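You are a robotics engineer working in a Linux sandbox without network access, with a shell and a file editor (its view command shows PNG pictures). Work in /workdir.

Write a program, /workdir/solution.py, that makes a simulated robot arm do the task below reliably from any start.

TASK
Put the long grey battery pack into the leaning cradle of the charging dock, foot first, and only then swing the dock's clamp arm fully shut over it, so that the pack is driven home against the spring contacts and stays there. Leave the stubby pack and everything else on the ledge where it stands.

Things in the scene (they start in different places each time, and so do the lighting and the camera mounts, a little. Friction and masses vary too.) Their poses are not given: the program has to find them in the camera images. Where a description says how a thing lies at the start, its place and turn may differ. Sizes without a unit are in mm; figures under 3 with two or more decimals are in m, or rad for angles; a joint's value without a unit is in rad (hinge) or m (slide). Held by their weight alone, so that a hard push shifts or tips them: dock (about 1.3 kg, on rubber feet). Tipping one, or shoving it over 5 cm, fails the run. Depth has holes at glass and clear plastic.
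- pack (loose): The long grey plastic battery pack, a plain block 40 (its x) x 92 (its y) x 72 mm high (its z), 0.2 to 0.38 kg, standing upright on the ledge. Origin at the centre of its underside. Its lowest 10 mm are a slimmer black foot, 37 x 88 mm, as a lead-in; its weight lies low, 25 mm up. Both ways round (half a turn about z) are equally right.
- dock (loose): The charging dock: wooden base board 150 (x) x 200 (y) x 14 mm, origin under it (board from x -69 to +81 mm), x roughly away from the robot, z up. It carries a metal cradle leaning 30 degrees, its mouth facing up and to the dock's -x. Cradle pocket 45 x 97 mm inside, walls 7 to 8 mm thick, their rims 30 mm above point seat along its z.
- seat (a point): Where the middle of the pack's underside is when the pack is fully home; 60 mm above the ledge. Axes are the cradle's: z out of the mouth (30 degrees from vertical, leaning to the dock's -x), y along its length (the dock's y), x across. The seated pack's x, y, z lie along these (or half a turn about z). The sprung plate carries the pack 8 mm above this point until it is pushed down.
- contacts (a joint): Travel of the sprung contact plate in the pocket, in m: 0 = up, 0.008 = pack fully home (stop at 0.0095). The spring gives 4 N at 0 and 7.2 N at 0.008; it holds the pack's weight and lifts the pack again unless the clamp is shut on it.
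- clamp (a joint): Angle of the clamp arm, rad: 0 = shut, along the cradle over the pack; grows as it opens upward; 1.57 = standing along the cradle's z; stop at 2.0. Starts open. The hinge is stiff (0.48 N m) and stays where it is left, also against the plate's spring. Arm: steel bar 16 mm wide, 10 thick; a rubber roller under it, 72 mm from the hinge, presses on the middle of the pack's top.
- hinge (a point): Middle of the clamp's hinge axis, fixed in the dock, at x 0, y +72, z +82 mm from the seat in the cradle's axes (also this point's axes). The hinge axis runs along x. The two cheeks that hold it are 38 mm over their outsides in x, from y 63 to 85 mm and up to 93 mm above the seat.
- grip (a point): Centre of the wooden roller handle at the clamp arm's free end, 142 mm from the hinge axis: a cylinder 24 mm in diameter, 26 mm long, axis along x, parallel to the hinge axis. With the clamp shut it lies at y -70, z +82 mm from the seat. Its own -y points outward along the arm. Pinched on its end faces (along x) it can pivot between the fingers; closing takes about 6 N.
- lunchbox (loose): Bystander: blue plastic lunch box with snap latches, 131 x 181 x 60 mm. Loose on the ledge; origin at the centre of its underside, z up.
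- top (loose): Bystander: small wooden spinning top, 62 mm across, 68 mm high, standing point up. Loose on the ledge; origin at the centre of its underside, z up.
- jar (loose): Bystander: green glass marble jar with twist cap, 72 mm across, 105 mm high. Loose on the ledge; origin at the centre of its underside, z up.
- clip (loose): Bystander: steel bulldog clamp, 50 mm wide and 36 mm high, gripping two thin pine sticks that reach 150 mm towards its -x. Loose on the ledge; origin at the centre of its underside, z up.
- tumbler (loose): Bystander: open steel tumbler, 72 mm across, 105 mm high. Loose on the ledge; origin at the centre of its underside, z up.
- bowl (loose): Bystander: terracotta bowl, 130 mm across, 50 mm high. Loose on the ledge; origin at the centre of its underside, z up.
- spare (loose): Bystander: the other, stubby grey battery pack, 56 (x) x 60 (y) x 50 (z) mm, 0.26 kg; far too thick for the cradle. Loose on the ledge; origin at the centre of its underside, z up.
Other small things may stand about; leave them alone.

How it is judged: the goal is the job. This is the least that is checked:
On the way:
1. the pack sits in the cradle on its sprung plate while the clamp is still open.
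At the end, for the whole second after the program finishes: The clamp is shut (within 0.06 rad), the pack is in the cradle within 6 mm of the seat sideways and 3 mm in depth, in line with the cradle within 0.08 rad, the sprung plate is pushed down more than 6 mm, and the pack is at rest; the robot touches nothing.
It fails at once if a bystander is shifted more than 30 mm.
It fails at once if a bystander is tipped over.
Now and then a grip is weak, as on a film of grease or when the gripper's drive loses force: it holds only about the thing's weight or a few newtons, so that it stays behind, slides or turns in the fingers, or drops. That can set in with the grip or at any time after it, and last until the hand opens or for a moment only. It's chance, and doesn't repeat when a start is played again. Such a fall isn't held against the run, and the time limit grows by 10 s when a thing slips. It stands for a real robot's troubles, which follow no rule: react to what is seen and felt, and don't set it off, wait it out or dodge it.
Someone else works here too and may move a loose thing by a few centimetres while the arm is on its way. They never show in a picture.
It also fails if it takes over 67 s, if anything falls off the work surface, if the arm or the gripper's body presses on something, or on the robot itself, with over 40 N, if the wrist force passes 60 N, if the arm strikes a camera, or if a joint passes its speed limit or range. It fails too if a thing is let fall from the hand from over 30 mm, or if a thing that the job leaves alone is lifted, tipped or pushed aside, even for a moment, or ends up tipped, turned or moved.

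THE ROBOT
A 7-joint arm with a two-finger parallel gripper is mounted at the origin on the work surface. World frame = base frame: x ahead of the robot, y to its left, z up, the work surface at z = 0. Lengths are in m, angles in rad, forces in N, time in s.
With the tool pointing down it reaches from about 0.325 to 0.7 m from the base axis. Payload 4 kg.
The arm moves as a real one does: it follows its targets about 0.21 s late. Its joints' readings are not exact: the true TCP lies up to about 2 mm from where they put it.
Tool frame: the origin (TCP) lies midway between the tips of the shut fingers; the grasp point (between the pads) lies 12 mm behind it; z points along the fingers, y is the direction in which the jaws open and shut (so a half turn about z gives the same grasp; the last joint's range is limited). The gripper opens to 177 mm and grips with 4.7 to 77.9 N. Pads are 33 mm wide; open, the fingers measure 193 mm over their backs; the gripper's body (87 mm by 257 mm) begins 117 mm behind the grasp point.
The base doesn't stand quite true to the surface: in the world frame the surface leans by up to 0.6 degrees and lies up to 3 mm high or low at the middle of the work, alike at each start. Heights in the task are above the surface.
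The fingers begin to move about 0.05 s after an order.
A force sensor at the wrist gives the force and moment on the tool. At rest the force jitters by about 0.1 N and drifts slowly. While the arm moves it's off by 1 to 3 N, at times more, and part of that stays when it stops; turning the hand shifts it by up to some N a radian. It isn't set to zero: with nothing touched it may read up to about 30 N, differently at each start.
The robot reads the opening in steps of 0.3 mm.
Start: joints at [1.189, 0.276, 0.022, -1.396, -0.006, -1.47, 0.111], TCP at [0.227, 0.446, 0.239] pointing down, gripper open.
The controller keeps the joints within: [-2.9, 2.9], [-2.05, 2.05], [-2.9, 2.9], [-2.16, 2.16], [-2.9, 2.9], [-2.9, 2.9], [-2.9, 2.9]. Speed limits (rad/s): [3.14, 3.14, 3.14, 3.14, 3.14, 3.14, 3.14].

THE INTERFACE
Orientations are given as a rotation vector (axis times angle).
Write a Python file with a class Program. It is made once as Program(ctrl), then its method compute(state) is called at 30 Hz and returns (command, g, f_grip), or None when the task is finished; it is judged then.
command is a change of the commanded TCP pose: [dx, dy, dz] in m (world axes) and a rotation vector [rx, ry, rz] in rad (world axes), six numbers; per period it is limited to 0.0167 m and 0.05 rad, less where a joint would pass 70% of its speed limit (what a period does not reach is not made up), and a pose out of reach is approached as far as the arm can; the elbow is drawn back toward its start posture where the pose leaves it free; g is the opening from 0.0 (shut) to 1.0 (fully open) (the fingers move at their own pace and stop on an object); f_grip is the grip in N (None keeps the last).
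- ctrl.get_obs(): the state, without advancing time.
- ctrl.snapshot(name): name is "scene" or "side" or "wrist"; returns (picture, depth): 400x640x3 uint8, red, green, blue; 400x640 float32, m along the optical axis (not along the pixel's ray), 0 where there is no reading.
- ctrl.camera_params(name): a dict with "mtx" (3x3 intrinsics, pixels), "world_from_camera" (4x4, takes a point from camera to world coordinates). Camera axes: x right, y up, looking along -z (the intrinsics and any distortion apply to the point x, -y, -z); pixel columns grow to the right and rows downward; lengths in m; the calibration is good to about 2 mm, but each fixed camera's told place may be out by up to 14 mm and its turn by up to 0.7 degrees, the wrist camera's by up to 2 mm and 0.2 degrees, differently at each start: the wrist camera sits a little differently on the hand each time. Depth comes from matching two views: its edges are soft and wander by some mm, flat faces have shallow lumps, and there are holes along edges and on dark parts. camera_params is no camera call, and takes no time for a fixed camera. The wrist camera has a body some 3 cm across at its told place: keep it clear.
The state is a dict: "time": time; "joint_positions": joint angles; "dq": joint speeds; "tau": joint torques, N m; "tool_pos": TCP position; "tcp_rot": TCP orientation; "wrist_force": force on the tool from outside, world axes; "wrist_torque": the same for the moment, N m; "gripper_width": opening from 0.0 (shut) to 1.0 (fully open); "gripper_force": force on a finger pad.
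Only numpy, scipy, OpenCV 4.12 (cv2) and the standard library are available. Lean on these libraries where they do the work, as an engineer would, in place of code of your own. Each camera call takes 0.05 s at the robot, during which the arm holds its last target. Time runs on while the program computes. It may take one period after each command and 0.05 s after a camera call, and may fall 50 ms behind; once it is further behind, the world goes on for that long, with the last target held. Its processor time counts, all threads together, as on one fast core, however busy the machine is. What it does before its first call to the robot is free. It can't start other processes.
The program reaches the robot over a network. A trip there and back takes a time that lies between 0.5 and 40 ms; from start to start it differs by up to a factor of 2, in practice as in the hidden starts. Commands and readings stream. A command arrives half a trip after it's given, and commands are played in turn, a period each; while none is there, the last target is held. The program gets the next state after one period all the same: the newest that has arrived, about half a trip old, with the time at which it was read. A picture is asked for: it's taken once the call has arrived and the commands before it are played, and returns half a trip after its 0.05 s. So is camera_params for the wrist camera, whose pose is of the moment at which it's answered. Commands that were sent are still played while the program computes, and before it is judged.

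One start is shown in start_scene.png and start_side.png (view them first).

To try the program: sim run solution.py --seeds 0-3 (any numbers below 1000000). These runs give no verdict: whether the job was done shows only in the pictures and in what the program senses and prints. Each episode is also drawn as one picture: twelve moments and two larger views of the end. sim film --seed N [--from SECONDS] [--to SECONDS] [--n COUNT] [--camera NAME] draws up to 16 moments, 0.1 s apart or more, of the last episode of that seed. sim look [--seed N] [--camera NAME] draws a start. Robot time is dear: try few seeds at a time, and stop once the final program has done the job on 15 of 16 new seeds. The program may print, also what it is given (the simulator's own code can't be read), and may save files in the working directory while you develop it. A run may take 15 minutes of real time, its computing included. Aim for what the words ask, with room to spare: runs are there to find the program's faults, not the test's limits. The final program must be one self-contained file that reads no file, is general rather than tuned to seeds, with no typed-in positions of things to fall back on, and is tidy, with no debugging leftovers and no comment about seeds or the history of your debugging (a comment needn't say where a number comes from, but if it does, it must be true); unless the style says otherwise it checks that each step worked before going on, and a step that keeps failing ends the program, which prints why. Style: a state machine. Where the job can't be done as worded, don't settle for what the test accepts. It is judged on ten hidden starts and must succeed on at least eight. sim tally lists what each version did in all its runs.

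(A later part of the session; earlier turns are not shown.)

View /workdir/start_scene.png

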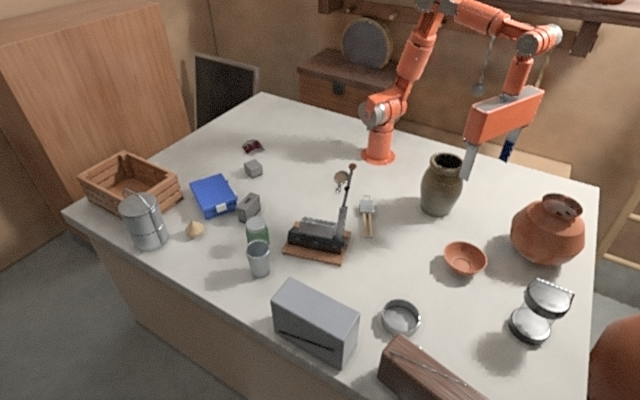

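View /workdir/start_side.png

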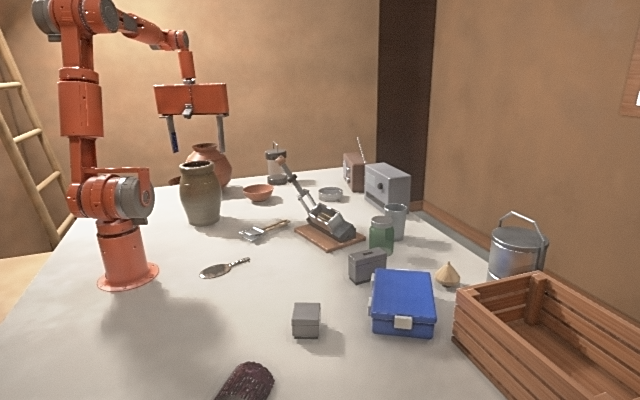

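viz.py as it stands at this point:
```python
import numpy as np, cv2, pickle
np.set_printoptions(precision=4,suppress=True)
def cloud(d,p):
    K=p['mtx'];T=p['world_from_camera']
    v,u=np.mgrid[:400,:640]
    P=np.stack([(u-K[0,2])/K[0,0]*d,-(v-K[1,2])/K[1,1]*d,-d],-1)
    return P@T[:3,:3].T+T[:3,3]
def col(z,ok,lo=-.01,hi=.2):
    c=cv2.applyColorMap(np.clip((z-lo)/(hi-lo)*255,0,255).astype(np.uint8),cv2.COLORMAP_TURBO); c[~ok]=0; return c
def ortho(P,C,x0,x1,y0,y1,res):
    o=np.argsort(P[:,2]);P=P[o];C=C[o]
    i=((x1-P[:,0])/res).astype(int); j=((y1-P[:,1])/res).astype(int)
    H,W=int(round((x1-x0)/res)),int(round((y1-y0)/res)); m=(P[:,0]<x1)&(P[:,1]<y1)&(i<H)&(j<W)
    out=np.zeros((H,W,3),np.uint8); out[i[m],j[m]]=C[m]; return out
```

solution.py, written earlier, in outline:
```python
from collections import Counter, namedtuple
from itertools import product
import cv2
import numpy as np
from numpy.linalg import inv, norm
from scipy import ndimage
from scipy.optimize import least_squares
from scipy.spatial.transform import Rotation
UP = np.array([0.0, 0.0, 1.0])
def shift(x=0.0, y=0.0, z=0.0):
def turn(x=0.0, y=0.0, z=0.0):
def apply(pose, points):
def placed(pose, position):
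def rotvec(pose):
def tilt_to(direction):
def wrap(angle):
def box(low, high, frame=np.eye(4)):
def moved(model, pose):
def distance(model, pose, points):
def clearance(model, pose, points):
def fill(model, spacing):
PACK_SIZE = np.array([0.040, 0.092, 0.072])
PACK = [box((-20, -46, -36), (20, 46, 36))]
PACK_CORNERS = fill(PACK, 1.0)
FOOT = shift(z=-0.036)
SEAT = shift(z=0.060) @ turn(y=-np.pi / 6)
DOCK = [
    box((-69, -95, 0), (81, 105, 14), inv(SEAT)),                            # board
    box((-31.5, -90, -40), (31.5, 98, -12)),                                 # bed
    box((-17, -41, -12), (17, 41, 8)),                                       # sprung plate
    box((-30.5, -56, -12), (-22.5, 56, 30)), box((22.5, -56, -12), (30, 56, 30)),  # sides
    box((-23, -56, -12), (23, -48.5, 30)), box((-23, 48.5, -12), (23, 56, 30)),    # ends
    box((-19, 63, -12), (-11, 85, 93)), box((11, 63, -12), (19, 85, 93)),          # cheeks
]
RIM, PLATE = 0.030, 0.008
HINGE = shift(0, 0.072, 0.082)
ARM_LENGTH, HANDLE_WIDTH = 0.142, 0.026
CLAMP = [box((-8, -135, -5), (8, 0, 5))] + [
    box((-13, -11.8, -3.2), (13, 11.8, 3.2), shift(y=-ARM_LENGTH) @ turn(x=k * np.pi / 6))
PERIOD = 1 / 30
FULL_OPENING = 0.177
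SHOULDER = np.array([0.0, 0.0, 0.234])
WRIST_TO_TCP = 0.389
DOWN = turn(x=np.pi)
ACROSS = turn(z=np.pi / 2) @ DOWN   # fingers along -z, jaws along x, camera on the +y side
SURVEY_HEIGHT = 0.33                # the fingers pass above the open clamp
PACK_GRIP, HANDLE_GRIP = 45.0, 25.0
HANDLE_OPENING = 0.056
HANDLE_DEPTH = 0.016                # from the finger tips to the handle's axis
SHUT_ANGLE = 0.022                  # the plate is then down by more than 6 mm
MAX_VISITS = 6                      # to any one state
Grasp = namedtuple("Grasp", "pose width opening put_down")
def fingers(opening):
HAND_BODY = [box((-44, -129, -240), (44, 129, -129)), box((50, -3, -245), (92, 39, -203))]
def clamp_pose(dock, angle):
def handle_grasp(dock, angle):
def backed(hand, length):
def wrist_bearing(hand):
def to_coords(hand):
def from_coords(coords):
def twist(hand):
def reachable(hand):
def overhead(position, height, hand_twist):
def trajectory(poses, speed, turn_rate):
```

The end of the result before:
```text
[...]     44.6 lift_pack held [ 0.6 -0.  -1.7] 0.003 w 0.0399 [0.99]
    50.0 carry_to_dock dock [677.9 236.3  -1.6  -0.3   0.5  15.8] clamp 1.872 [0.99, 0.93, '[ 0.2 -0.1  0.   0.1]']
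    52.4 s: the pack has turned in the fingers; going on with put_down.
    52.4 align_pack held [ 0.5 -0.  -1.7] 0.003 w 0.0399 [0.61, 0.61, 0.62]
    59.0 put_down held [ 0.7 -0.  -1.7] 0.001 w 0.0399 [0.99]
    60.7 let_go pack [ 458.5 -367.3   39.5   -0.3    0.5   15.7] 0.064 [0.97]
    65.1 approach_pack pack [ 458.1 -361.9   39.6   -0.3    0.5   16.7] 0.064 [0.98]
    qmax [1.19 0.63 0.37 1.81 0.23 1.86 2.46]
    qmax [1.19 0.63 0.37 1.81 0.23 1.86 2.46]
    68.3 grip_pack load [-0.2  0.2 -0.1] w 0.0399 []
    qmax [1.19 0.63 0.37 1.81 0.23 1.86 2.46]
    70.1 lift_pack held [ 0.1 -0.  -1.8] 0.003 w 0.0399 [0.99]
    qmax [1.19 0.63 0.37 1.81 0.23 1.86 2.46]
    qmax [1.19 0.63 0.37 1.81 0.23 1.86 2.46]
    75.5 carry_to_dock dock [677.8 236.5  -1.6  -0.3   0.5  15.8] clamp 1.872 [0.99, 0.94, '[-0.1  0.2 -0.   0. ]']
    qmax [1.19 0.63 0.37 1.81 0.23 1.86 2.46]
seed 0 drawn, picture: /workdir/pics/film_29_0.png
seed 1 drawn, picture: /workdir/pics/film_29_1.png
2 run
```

```bash
cd /workdir; cat > sv.py <<'E'
import sys
from viz import *
V,Q=pickle.load(open(f'd/r{sys.argv[1]}.pkl','rb'))
if len(sys.argv)>2: V=V[int(sys.argv[2]):int(sys.argv[3])]
T=[]
for v in V:
    P=cloud(v['d'],dict(mtx=v['K'],world_from_camera=v['cam']))
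    im=np.hstack([v['im'][:325,80:560,::-1],col(P[...,2],v['d']>0)[:325,80:560]]).copy()
    cv2.putText(im,f"{v['n']} {v['t']:.1f}",(5,20),0,.6,(0,255,255),2);T.append(im)
if len(T)%2:T.append(T[0]*0)
cv2.imwrite('m.png',np.vstack([np.hstack(T[i:i+2]) for i in range(0,len(T),2)]))
E
python3 sv.py 0
cat > tr.py <<'E'
import sys,pickle
from solution import *
np.set_printoptions(precision=1,suppress=True,linewidth=170)
V,Q=pickle.load(open(f'd/r{sys.argv[1]}.pkl','rb'))
for q in [q for q in Q if q['n'] in sys.argv[2].split(',')][::int(sys.argv[3])]:
    D=q['dock'];h=inv(D)@q['hand'];t=inv(D)@q['target']
    print(f"{q['time']:.2f} {q['n'][:6]}",h[:3,3]*1e3,(t-h)[:3,3]*1e3,(q['wrist_force']-q['fz'])@D[:3,:3],f"{q['gripper_width']*177:.1f} {q['gripper_force']:.0f} dq {abs(q['dq']).max():.3f} rot {norm(rotvec(inv(h)@t)):.3f}")
E
python3 tr.py 0 align_pack,insert_pack,grip_handle,swing_clamp,check_shut 4
```

View /workdir/m.png

```text
15.82 align_ [ -2.4 -77.6 106.6] [ 0.   0.2 -0. ] [-0.1 -0.1  0. ] 39.9 45 dq 0.061 rot 0.000
16.01 align_ [ -2.2 -77.3 106.7] [-0.   4.9 -0.7] [-0.1 -0.   0.4] 39.9 45 dq 0.046 rot 0.000
16.14 align_ [ -2.  -76.7 106.1] [ 0.3 19.1 -2.2] [-0.  -0.4  0. ] 39.9 45 dq 0.142 rot 0.005
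16.27 align_ [ -0.7 -70.1 104.8] [-0.4 32.2 -3.6] [ 0.  -0.9 -0.3] 39.9 45 dq 0.337 rot 0.010
16.41 align_ [  0.  -53.2 102.7] [-0.6 34.6 -4.6] [-0.3 -1.5  1.1] 39.9 45 dq 0.440 rot 0.008
16.54 align_ [  0.3 -32.1 100.1] [-0.4 27.5 -9.5] [-0.7  0.1  0.4] 39.9 45 dq 0.431 rot 0.006
16.68 align_ [  0.5 -12.9  95.7] [ -0.5  12.5 -15.5] [0.3 0.4 1.4] 39.9 45 dq 0.347 rot 0.006
16.81 align_ [-0.7 -2.7 87.5] [  0.7   2.5 -11.3] [0.  0.9 0.5] 39.9 45 dq 0.192 rot 0.004
16.94 align_ [-0.5 -0.5 80.3] [ 0.5  0.3 -4.3] [-0.3 -0.4 -0.4] 39.9 45 dq 0.101 rot 0.002
17.07 align_ [ 0.  -0.4 77.4] [-0.   0.1 -1.4] [0.  0.  0.2] 39.9 45 dq 0.079 rot 0.001
17.21 align_ [ 0.8 -0.9 76.5] [-0.8  0.6 -0.5] [-0.1 -0.1 -0.1] 39.9 45 dq 0.069 rot 0.002
17.34 align_ [ 1.1 -1.4 76.2] [-1.1  1.1 -0.2] [-0.  -0.2  0.1] 39.9 45 dq 0.064 rot 0.002
17.48 align_ [ 0.8 -1.2 76. ] [-0.8  1.  -0. ] [-0.2  0.2 -0. ] 39.9 45 dq 0.061 rot 0.002
17.61 align_ [ 0.6 -0.4 76.1] [-0.6  0.2 -0.1] [-0.4  0.2  0.3] 39.9 45 dq 0.061 rot 0.001
17.74 align_ [ 0.4 -0.1 76.1] [-0.4 -0.1 -0.1] [-0.4 -0.3  0.3] 39.9 45 dq 0.060 rot 0.001
17.88 align_ [ 0.3  0.  76.1] [-0.3 -0.3 -0.1] [-0.3 -0.2  0.1] 39.9 45 dq 0.053 rot 0.001
18.01 align_ [ 0.3  0.1 76.1] [-0.3 -0.3 -0.1] [-0.1 -0.3  0.3] 39.9 45 dq 0.053 rot 0.001
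18.14 insert [ 0.3  0.1 76.1] [-0.  -0.  -0.7] [ 0.1 -0.1  0.1] 39.9 45 dq 0.051 rot 0.000
18.32 insert [ 0.3  0.1 75.9] [-0.2 -0.1 -3.4] [0.2 0.1 0.1] 39.9 45 dq 0.041 rot 0.000
18.46 insert [ 0.3  0.1 74.1] [-0.2 -0.1 -4.6] [-0.1 -0.   0.1] 39.9 45 dq 0.054 rot 0.000
18.59 insert [ 0.1 -0.  71.5] [-0.1  0.  -4.9] [-0.1  0.2  0.6] 39.9 45 dq 0.059 rot 0.000
18.73 insert [ 0.  -0.1 68.7] [-0.1  0.  -5.1] [-0.1  0.3  0. ] 39.9 45 dq 0.061 rot 0.000
18.86 insert [ 0.  -0.1 65.8] [-0.   0.  -5.1] [-0.1  0.7  0. ] 39.9 45 dq 0.059 rot 0.000
18.99 insert [-0.  -0.  62.9] [-0.   0.  -5.1] [-0.  -0.3 -0.2] 39.9 45 dq 0.059 rot 0.000
19.12 insert [-0. -0. 60.] [-0.  -0.  -5.1] [ 0.1 -0.3  0.2] 39.9 45 dq 0.058 rot 0.000
19.26 insert [-0. -0. 57.] [-0.  -0.  -5.1] [-0.5  0.1  0.1] 39.9 45 dq 0.061 rot 0.000
19.39 insert [ 0.  -0.  54.1] [-0.  -0.  -5.1] [-0.2  0.2 -0.2] 39.9 45 dq 0.059 rot 0.000
19.52 insert [-0.  -0.  51.2] [-0.  -0.  -5.1] [ 0.2 -0.2 -0.2] 39.9 45 dq 0.060 rot 0.000
19.66 insert [-0.  -0.  48.2] [-0.  -0.  -5.1] [-0.3  0.6  0.3] 39.9 45 dq 0.062 rot 0.000
19.79 insert [-0.  -0.  45.3] [-0.  -0.  -5.1] [-0.3  0.2  0.1] 39.9 45 dq 0.062 rot 0.000
19.93 insert [ 0.  -0.  42.4] [-0.  -0.1 -4.4] [-0.4  0.3  3.5] 39.9 45 dq 0.055 rot 0.000
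22.35 grip_h [  0.6  76.8 257.8] [-0.1 -0.6 -1.4] [-0.1  0.2  0.1] 65.7 0 dq 0.007 rot 0.001
22.48 grip_h [  0.3  77.2 257.4] [-0.  -0.6 -6.9] [ 0.1 -0.4  0.4] 56.6 0 dq 0.016 rot 0.003
22.62 grip_h [  1.7  78.7 255.4] [ -1.6  -1.8 -13.8] [ 0.1 -0.5  1.3] 56.0 0 dq 0.126 rot 0.005
22.75 grip_h [  1.   79.4 248.5] [ -1.   -2.4 -16.3] [-0.1  0.1  0.7] 56.0 0 dq 0.165 rot 0.002
22.88 grip_h [  0.4  78.9 239.4] [ -0.4  -1.9 -16.5] [0.2 0.4 0.1] 56.0 0 dq 0.179 rot 0.001
23.02 grip_h [  0.2  78.4 229.9] [ -0.2  -1.3 -15.8] [-0.6  0.2  0.7] 56.0 0 dq 0.182 rot 0.001
23.15 grip_h [  0.2  78.  220.7] [ -0.2  -1.  -11.8] [-0.1  0.2  0.2] 56.0 0 dq 0.165 rot 0.001
23.28 grip_h [  0.2  77.6 213.4] [-0.2 -0.6 -5.5] [-0.1 -0.5  0.1] 56.0 0 dq 0.110 rot 0.001
23.42 grip_h [  0.6  76.8 209.4] [-0.6  0.3 -1.5] [-0.1  0.1  0.1] 56.0 0 dq 0.044 rot 0.002
23.55 grip_h [  1.   75.9 207.9] [-1.   1.1 -0. ] [ 0.3 -0.   0.1] 56.0 0 dq 0.017 rot 0.004
23.68 grip_h [  1.   76.  207.6] [ 0.1 -0.2  0.2] [-0.3 -0.3  0.7] 51.6 0 dq 0.016 rot 0.000
23.82 grip_h [  0.7  76.7 207.6] [ 0.4 -0.9  0.1] [-0.  -0.3  0. ] 27.9 0 dq 0.022 rot 0.002
23.95 grip_h [  0.5  76.8 207.6] [ 0.5 -1.   0.1] [ 0.6 -0.8 -0.3] 25.8 25 dq 0.014 rot 0.002
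24.08 grip_h [  0.5  76.8 207.6] [ 0.5 -1.   0.1] [ 0.8 -0.9  0.1] 25.8 25 dq 0.014 rot 0.002
24.22 swing_ [  0.5  76.8 207.6] [-0.5 -2.9  0.4] [ 0.8 -0.6  0.2] 25.8 25 dq 0.013 rot 0.002
24.35 swing_ [  0.5  76.8 207.6] [ -0.5 -11.2   0.4] [ 1.4 -0.8  5.4] 25.8 25 dq 0.034 rot 0.002
24.48 swing_ [  0.2  76.3 207.8] [ -0.1 -23.3  -0.8] [2.4 1.6 1.5] 25.8 25 dq 0.119 rot 0.009
24.62 swing_ [ -0.9  71.4 208.5] [  1.  -31.4  -3.9] [2.7 6.7 1.1] 25.8 25 dq 0.148 rot 0.019
24.75 swing_ [ -0.6  60.3 207.7] [  0.7 -33.1  -6.5] [-0.   4.8  7.4] 25.8 25 dq 0.170 rot 0.021
24.88 swing_ [ -0.4  47.3 205.8] [  0.5 -33.   -8.4] [-0.5  4.3 12.4] 25.8 25 dq 0.189 rot 0.020
25.02 swing_ [ -0.2  33.6 202.4] [  0.3 -31.9  -9.8] [-0.8  2.1 11.7] 25.8 25 dq 0.198 rot 0.019
25.15 swing_ [ -0.1  20.3 197.9] [  0.2 -30.6 -11.5] [0.1 2.  8.9] 25.8 25 dq 0.206 rot 0.018
25.28 swing_ [  0.1   7.6 192.2] [  0.1 -29.2 -13.6] [1.2 2.3 7.2] 25.8 25 dq 0.212 rot 0.017
25.42 swing_ [  0.2  -4.3 185.6] [ -0.1 -27.6 -15.9] [0.4 3.9 5.2] 25.8 25 dq 0.216 rot 0.017
25.55 swing_ [  0.3 -15.7 177.9] [ -0.2 -25.5 -18.4] [1.4 4.6 2.2] 25.8 25 dq 0.226 rot 0.017
25.68 swing_ [  0.5 -27.4 168.2] [ -0.3 -21.9 -19.7] [0.7 4.5 3.8] 25.8 25 dq 0.248 rot 0.014
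25.82 swing_ [  0.6 -38.  157.4] [ -0.4 -18.5 -20.6] [2.3 4.2 3.4] 25.8 25 dq 0.261 rot 0.012
25.95 swing_ [  0.6 -47.1 146. ] [ -0.4 -15.4 -21.4] [4.1 4.8 3.9] 25.8 25 dq 0.272 rot 0.010
26.08 swing_ [  0.7 -54.8 134.1] [ -0.3 -11.9 -20.4] [4.5 3.5 4.9] 25.8 25 dq 0.273 rot 0.009
26.22 swing_ [  0.9 -60.8 122.5] [ -0.1  -8.6 -17.3] [3.6 4.  3.9] 25.8 25 dq 0.244 rot 0.009
26.35 swing_ [  0.9 -65.  112.5] [  0.1  -6.1 -13.9] [4.5 3.1 4. ] 25.8 25 dq 0.188 rot 0.009
26.48 swing_ [  1.  -67.7 104.5] [  0.3  -4.4 -10.8] [4.3 3.6 4.6] 25.8 25 dq 0.150 rot 0.009
26.62 swing_ [  1.1 -69.5  98.2] [ 0.5 -3.3 -8.3] [3.2 3.5 4.8] 25.8 25 dq 0.109 rot 0.009
26.75 swing_ [  1.1 -70.6  93.3] [ 0.6 -2.6 -6.4] [3.3 2.9 4.3] 25.8 25 dq 0.085 rot 0.009
26.88 swing_ [  1.1 -71.4  89.6] [ 0.6 -2.1 -4.9] [2.7 3.4 4.7] 25.8 25 dq 0.064 rot 0.009
27.02 swing_ [  1.2 -71.9  86.8] [ 0.6 -1.8 -4. ] [3.3 3.1 4.7] 25.8 25 dq 0.047 rot 0.009
27.15 swing_ [  1.2 -72.3  84.5] [ 0.7 -1.6 -3.7] [3.  3.3 4.6] 25.8 25 dq 0.042 rot 0.009
27.28 swing_ [  1.2 -72.6  82.4] [ 0.7 -1.4 -3.6] [2.7 3.7 4.4] 25.8 25 dq 0.041 rot 0.009
27.42 swing_ [  1.2 -72.9  80.5] [ 0.7 -1.2 -3.5] [2.6 3.6 4.9] 25.8 25 dq 0.040 rot 0.009
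27.55 swing_ [  1.2 -73.1  78.5] [ 0.7 -1.  -3.5] [2.5 3.5 4.7] 25.8 25 dq 0.039 rot 0.009
27.68 swing_ [  1.2 -73.4  76.5] [ 0.8 -0.9 -3.5] [2.3 2.7 4.9] 25.8 25 dq 0.038 rot 0.009
27.82 swing_ [  1.2 -73.5  74.6] [ 0.8 -0.8 -3.6] [2.9 2.4 5.8] 25.8 25 dq 0.034 rot 0.009
27.95 swing_ [  1.2 -73.7  72.7] [ 0.8 -0.7 -3.6] [2.9 2.  6.1] 25.8 25 dq 0.037 rot 0.009
28.08 swing_ [  1.2 -73.8  70.7] [ 0.8 -0.6 -3.6] [3.1 2.4 6. ] 25.8 25 dq 0.036 rot 0.009
28.22 swing_ [  1.2 -73.9  68.8] [ 0.8 -0.5 -3.6] [2.3 2.5 6.6] 25.8 25 dq 0.040 rot 0.008
28.35 swing_ [  1.2 -74.   66.9] [ 0.8 -0.4 -3.6] [2.8 2.2 6.6] 25.8 25 dq 0.039 rot 0.009
28.48 swing_ [  1.2 -74.   64.9] [ 0.9 -0.3 -3.6] [3. 2. 7.] 25.8 25 dq 0.039 rot 0.009
28.62 swing_ [  1.2 -74.   63. ] [ 1.  -0.2 -3.6] [3.5 2.3 7. ] 25.8 25 dq 0.040 rot 0.009
28.75 swing_ [  1.2 -74.   61. ] [ 1.3 -0.1 -3.6] [3.9 2.  7.7] 25.8 25 dq 0.039 rot 0.009
28.88 check_ [  1.  -74.3  59.7] [ 1.6  0.2 -2.8] [3.1 1.3 4.6] 26.4 1 dq 0.097 rot 0.009
29.02 check_ [ -3.3 -78.1  56.6] [5.8 4.  0.3] [0.5 0.2 0.6] 47.5 0 dq 0.027 rot 0.013
29.15 check_ [ -2.6 -78.7  55.8] [5.2 4.6 1.1] [ 0.4 -0.4 -0.1] 55.4 0 dq 0.034 rot 0.011
29.28 check_ [ -1.5 -76.5  56. ] [3.7 2.2 4.9] [-0.5 -0.7  0.1] 56.0 0 dq 0.029 rot 0.007
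29.42 check_ [ -0.3 -74.1  57. ] [ 1.3 -1.4 20.7] [ 0.3 -0.3 -0.2] 56.0 0 dq 0.063 rot 0.002
29.55 check_ [ -1.1 -73.4  66.4] [ 0.2 -3.5 34.7] [-0.6  0.5 -1.1] 56.0 0 dq 0.296 rot 0.005
29.68 check_ [ -1.5 -73.6  84.8] [-0.3 -4.1 29. ] [-1.2 -0.2 -0.2] 56.0 0 dq 0.388 rot 0.006
29.82 check_ [ -2.3 -74.1 102.1] [ 0.3 -3.8 13.7] [-0.4  0.8  1. ] 56.0 0 dq 0.275 rot 0.006
29.95 check_ [ -3.  -73.3 111.3] [ 1.1 -4.5  4.4] [-0.6  1.1  0.2] 56.0 0 dq 0.110 rot 0.007
30.08 check_ [ -3.3 -74.8 114.3] [ 1.3 -3.   1.5] [ 0.  -0.3  0.1] 56.0 0 dq 0.039 rot 0.005
```

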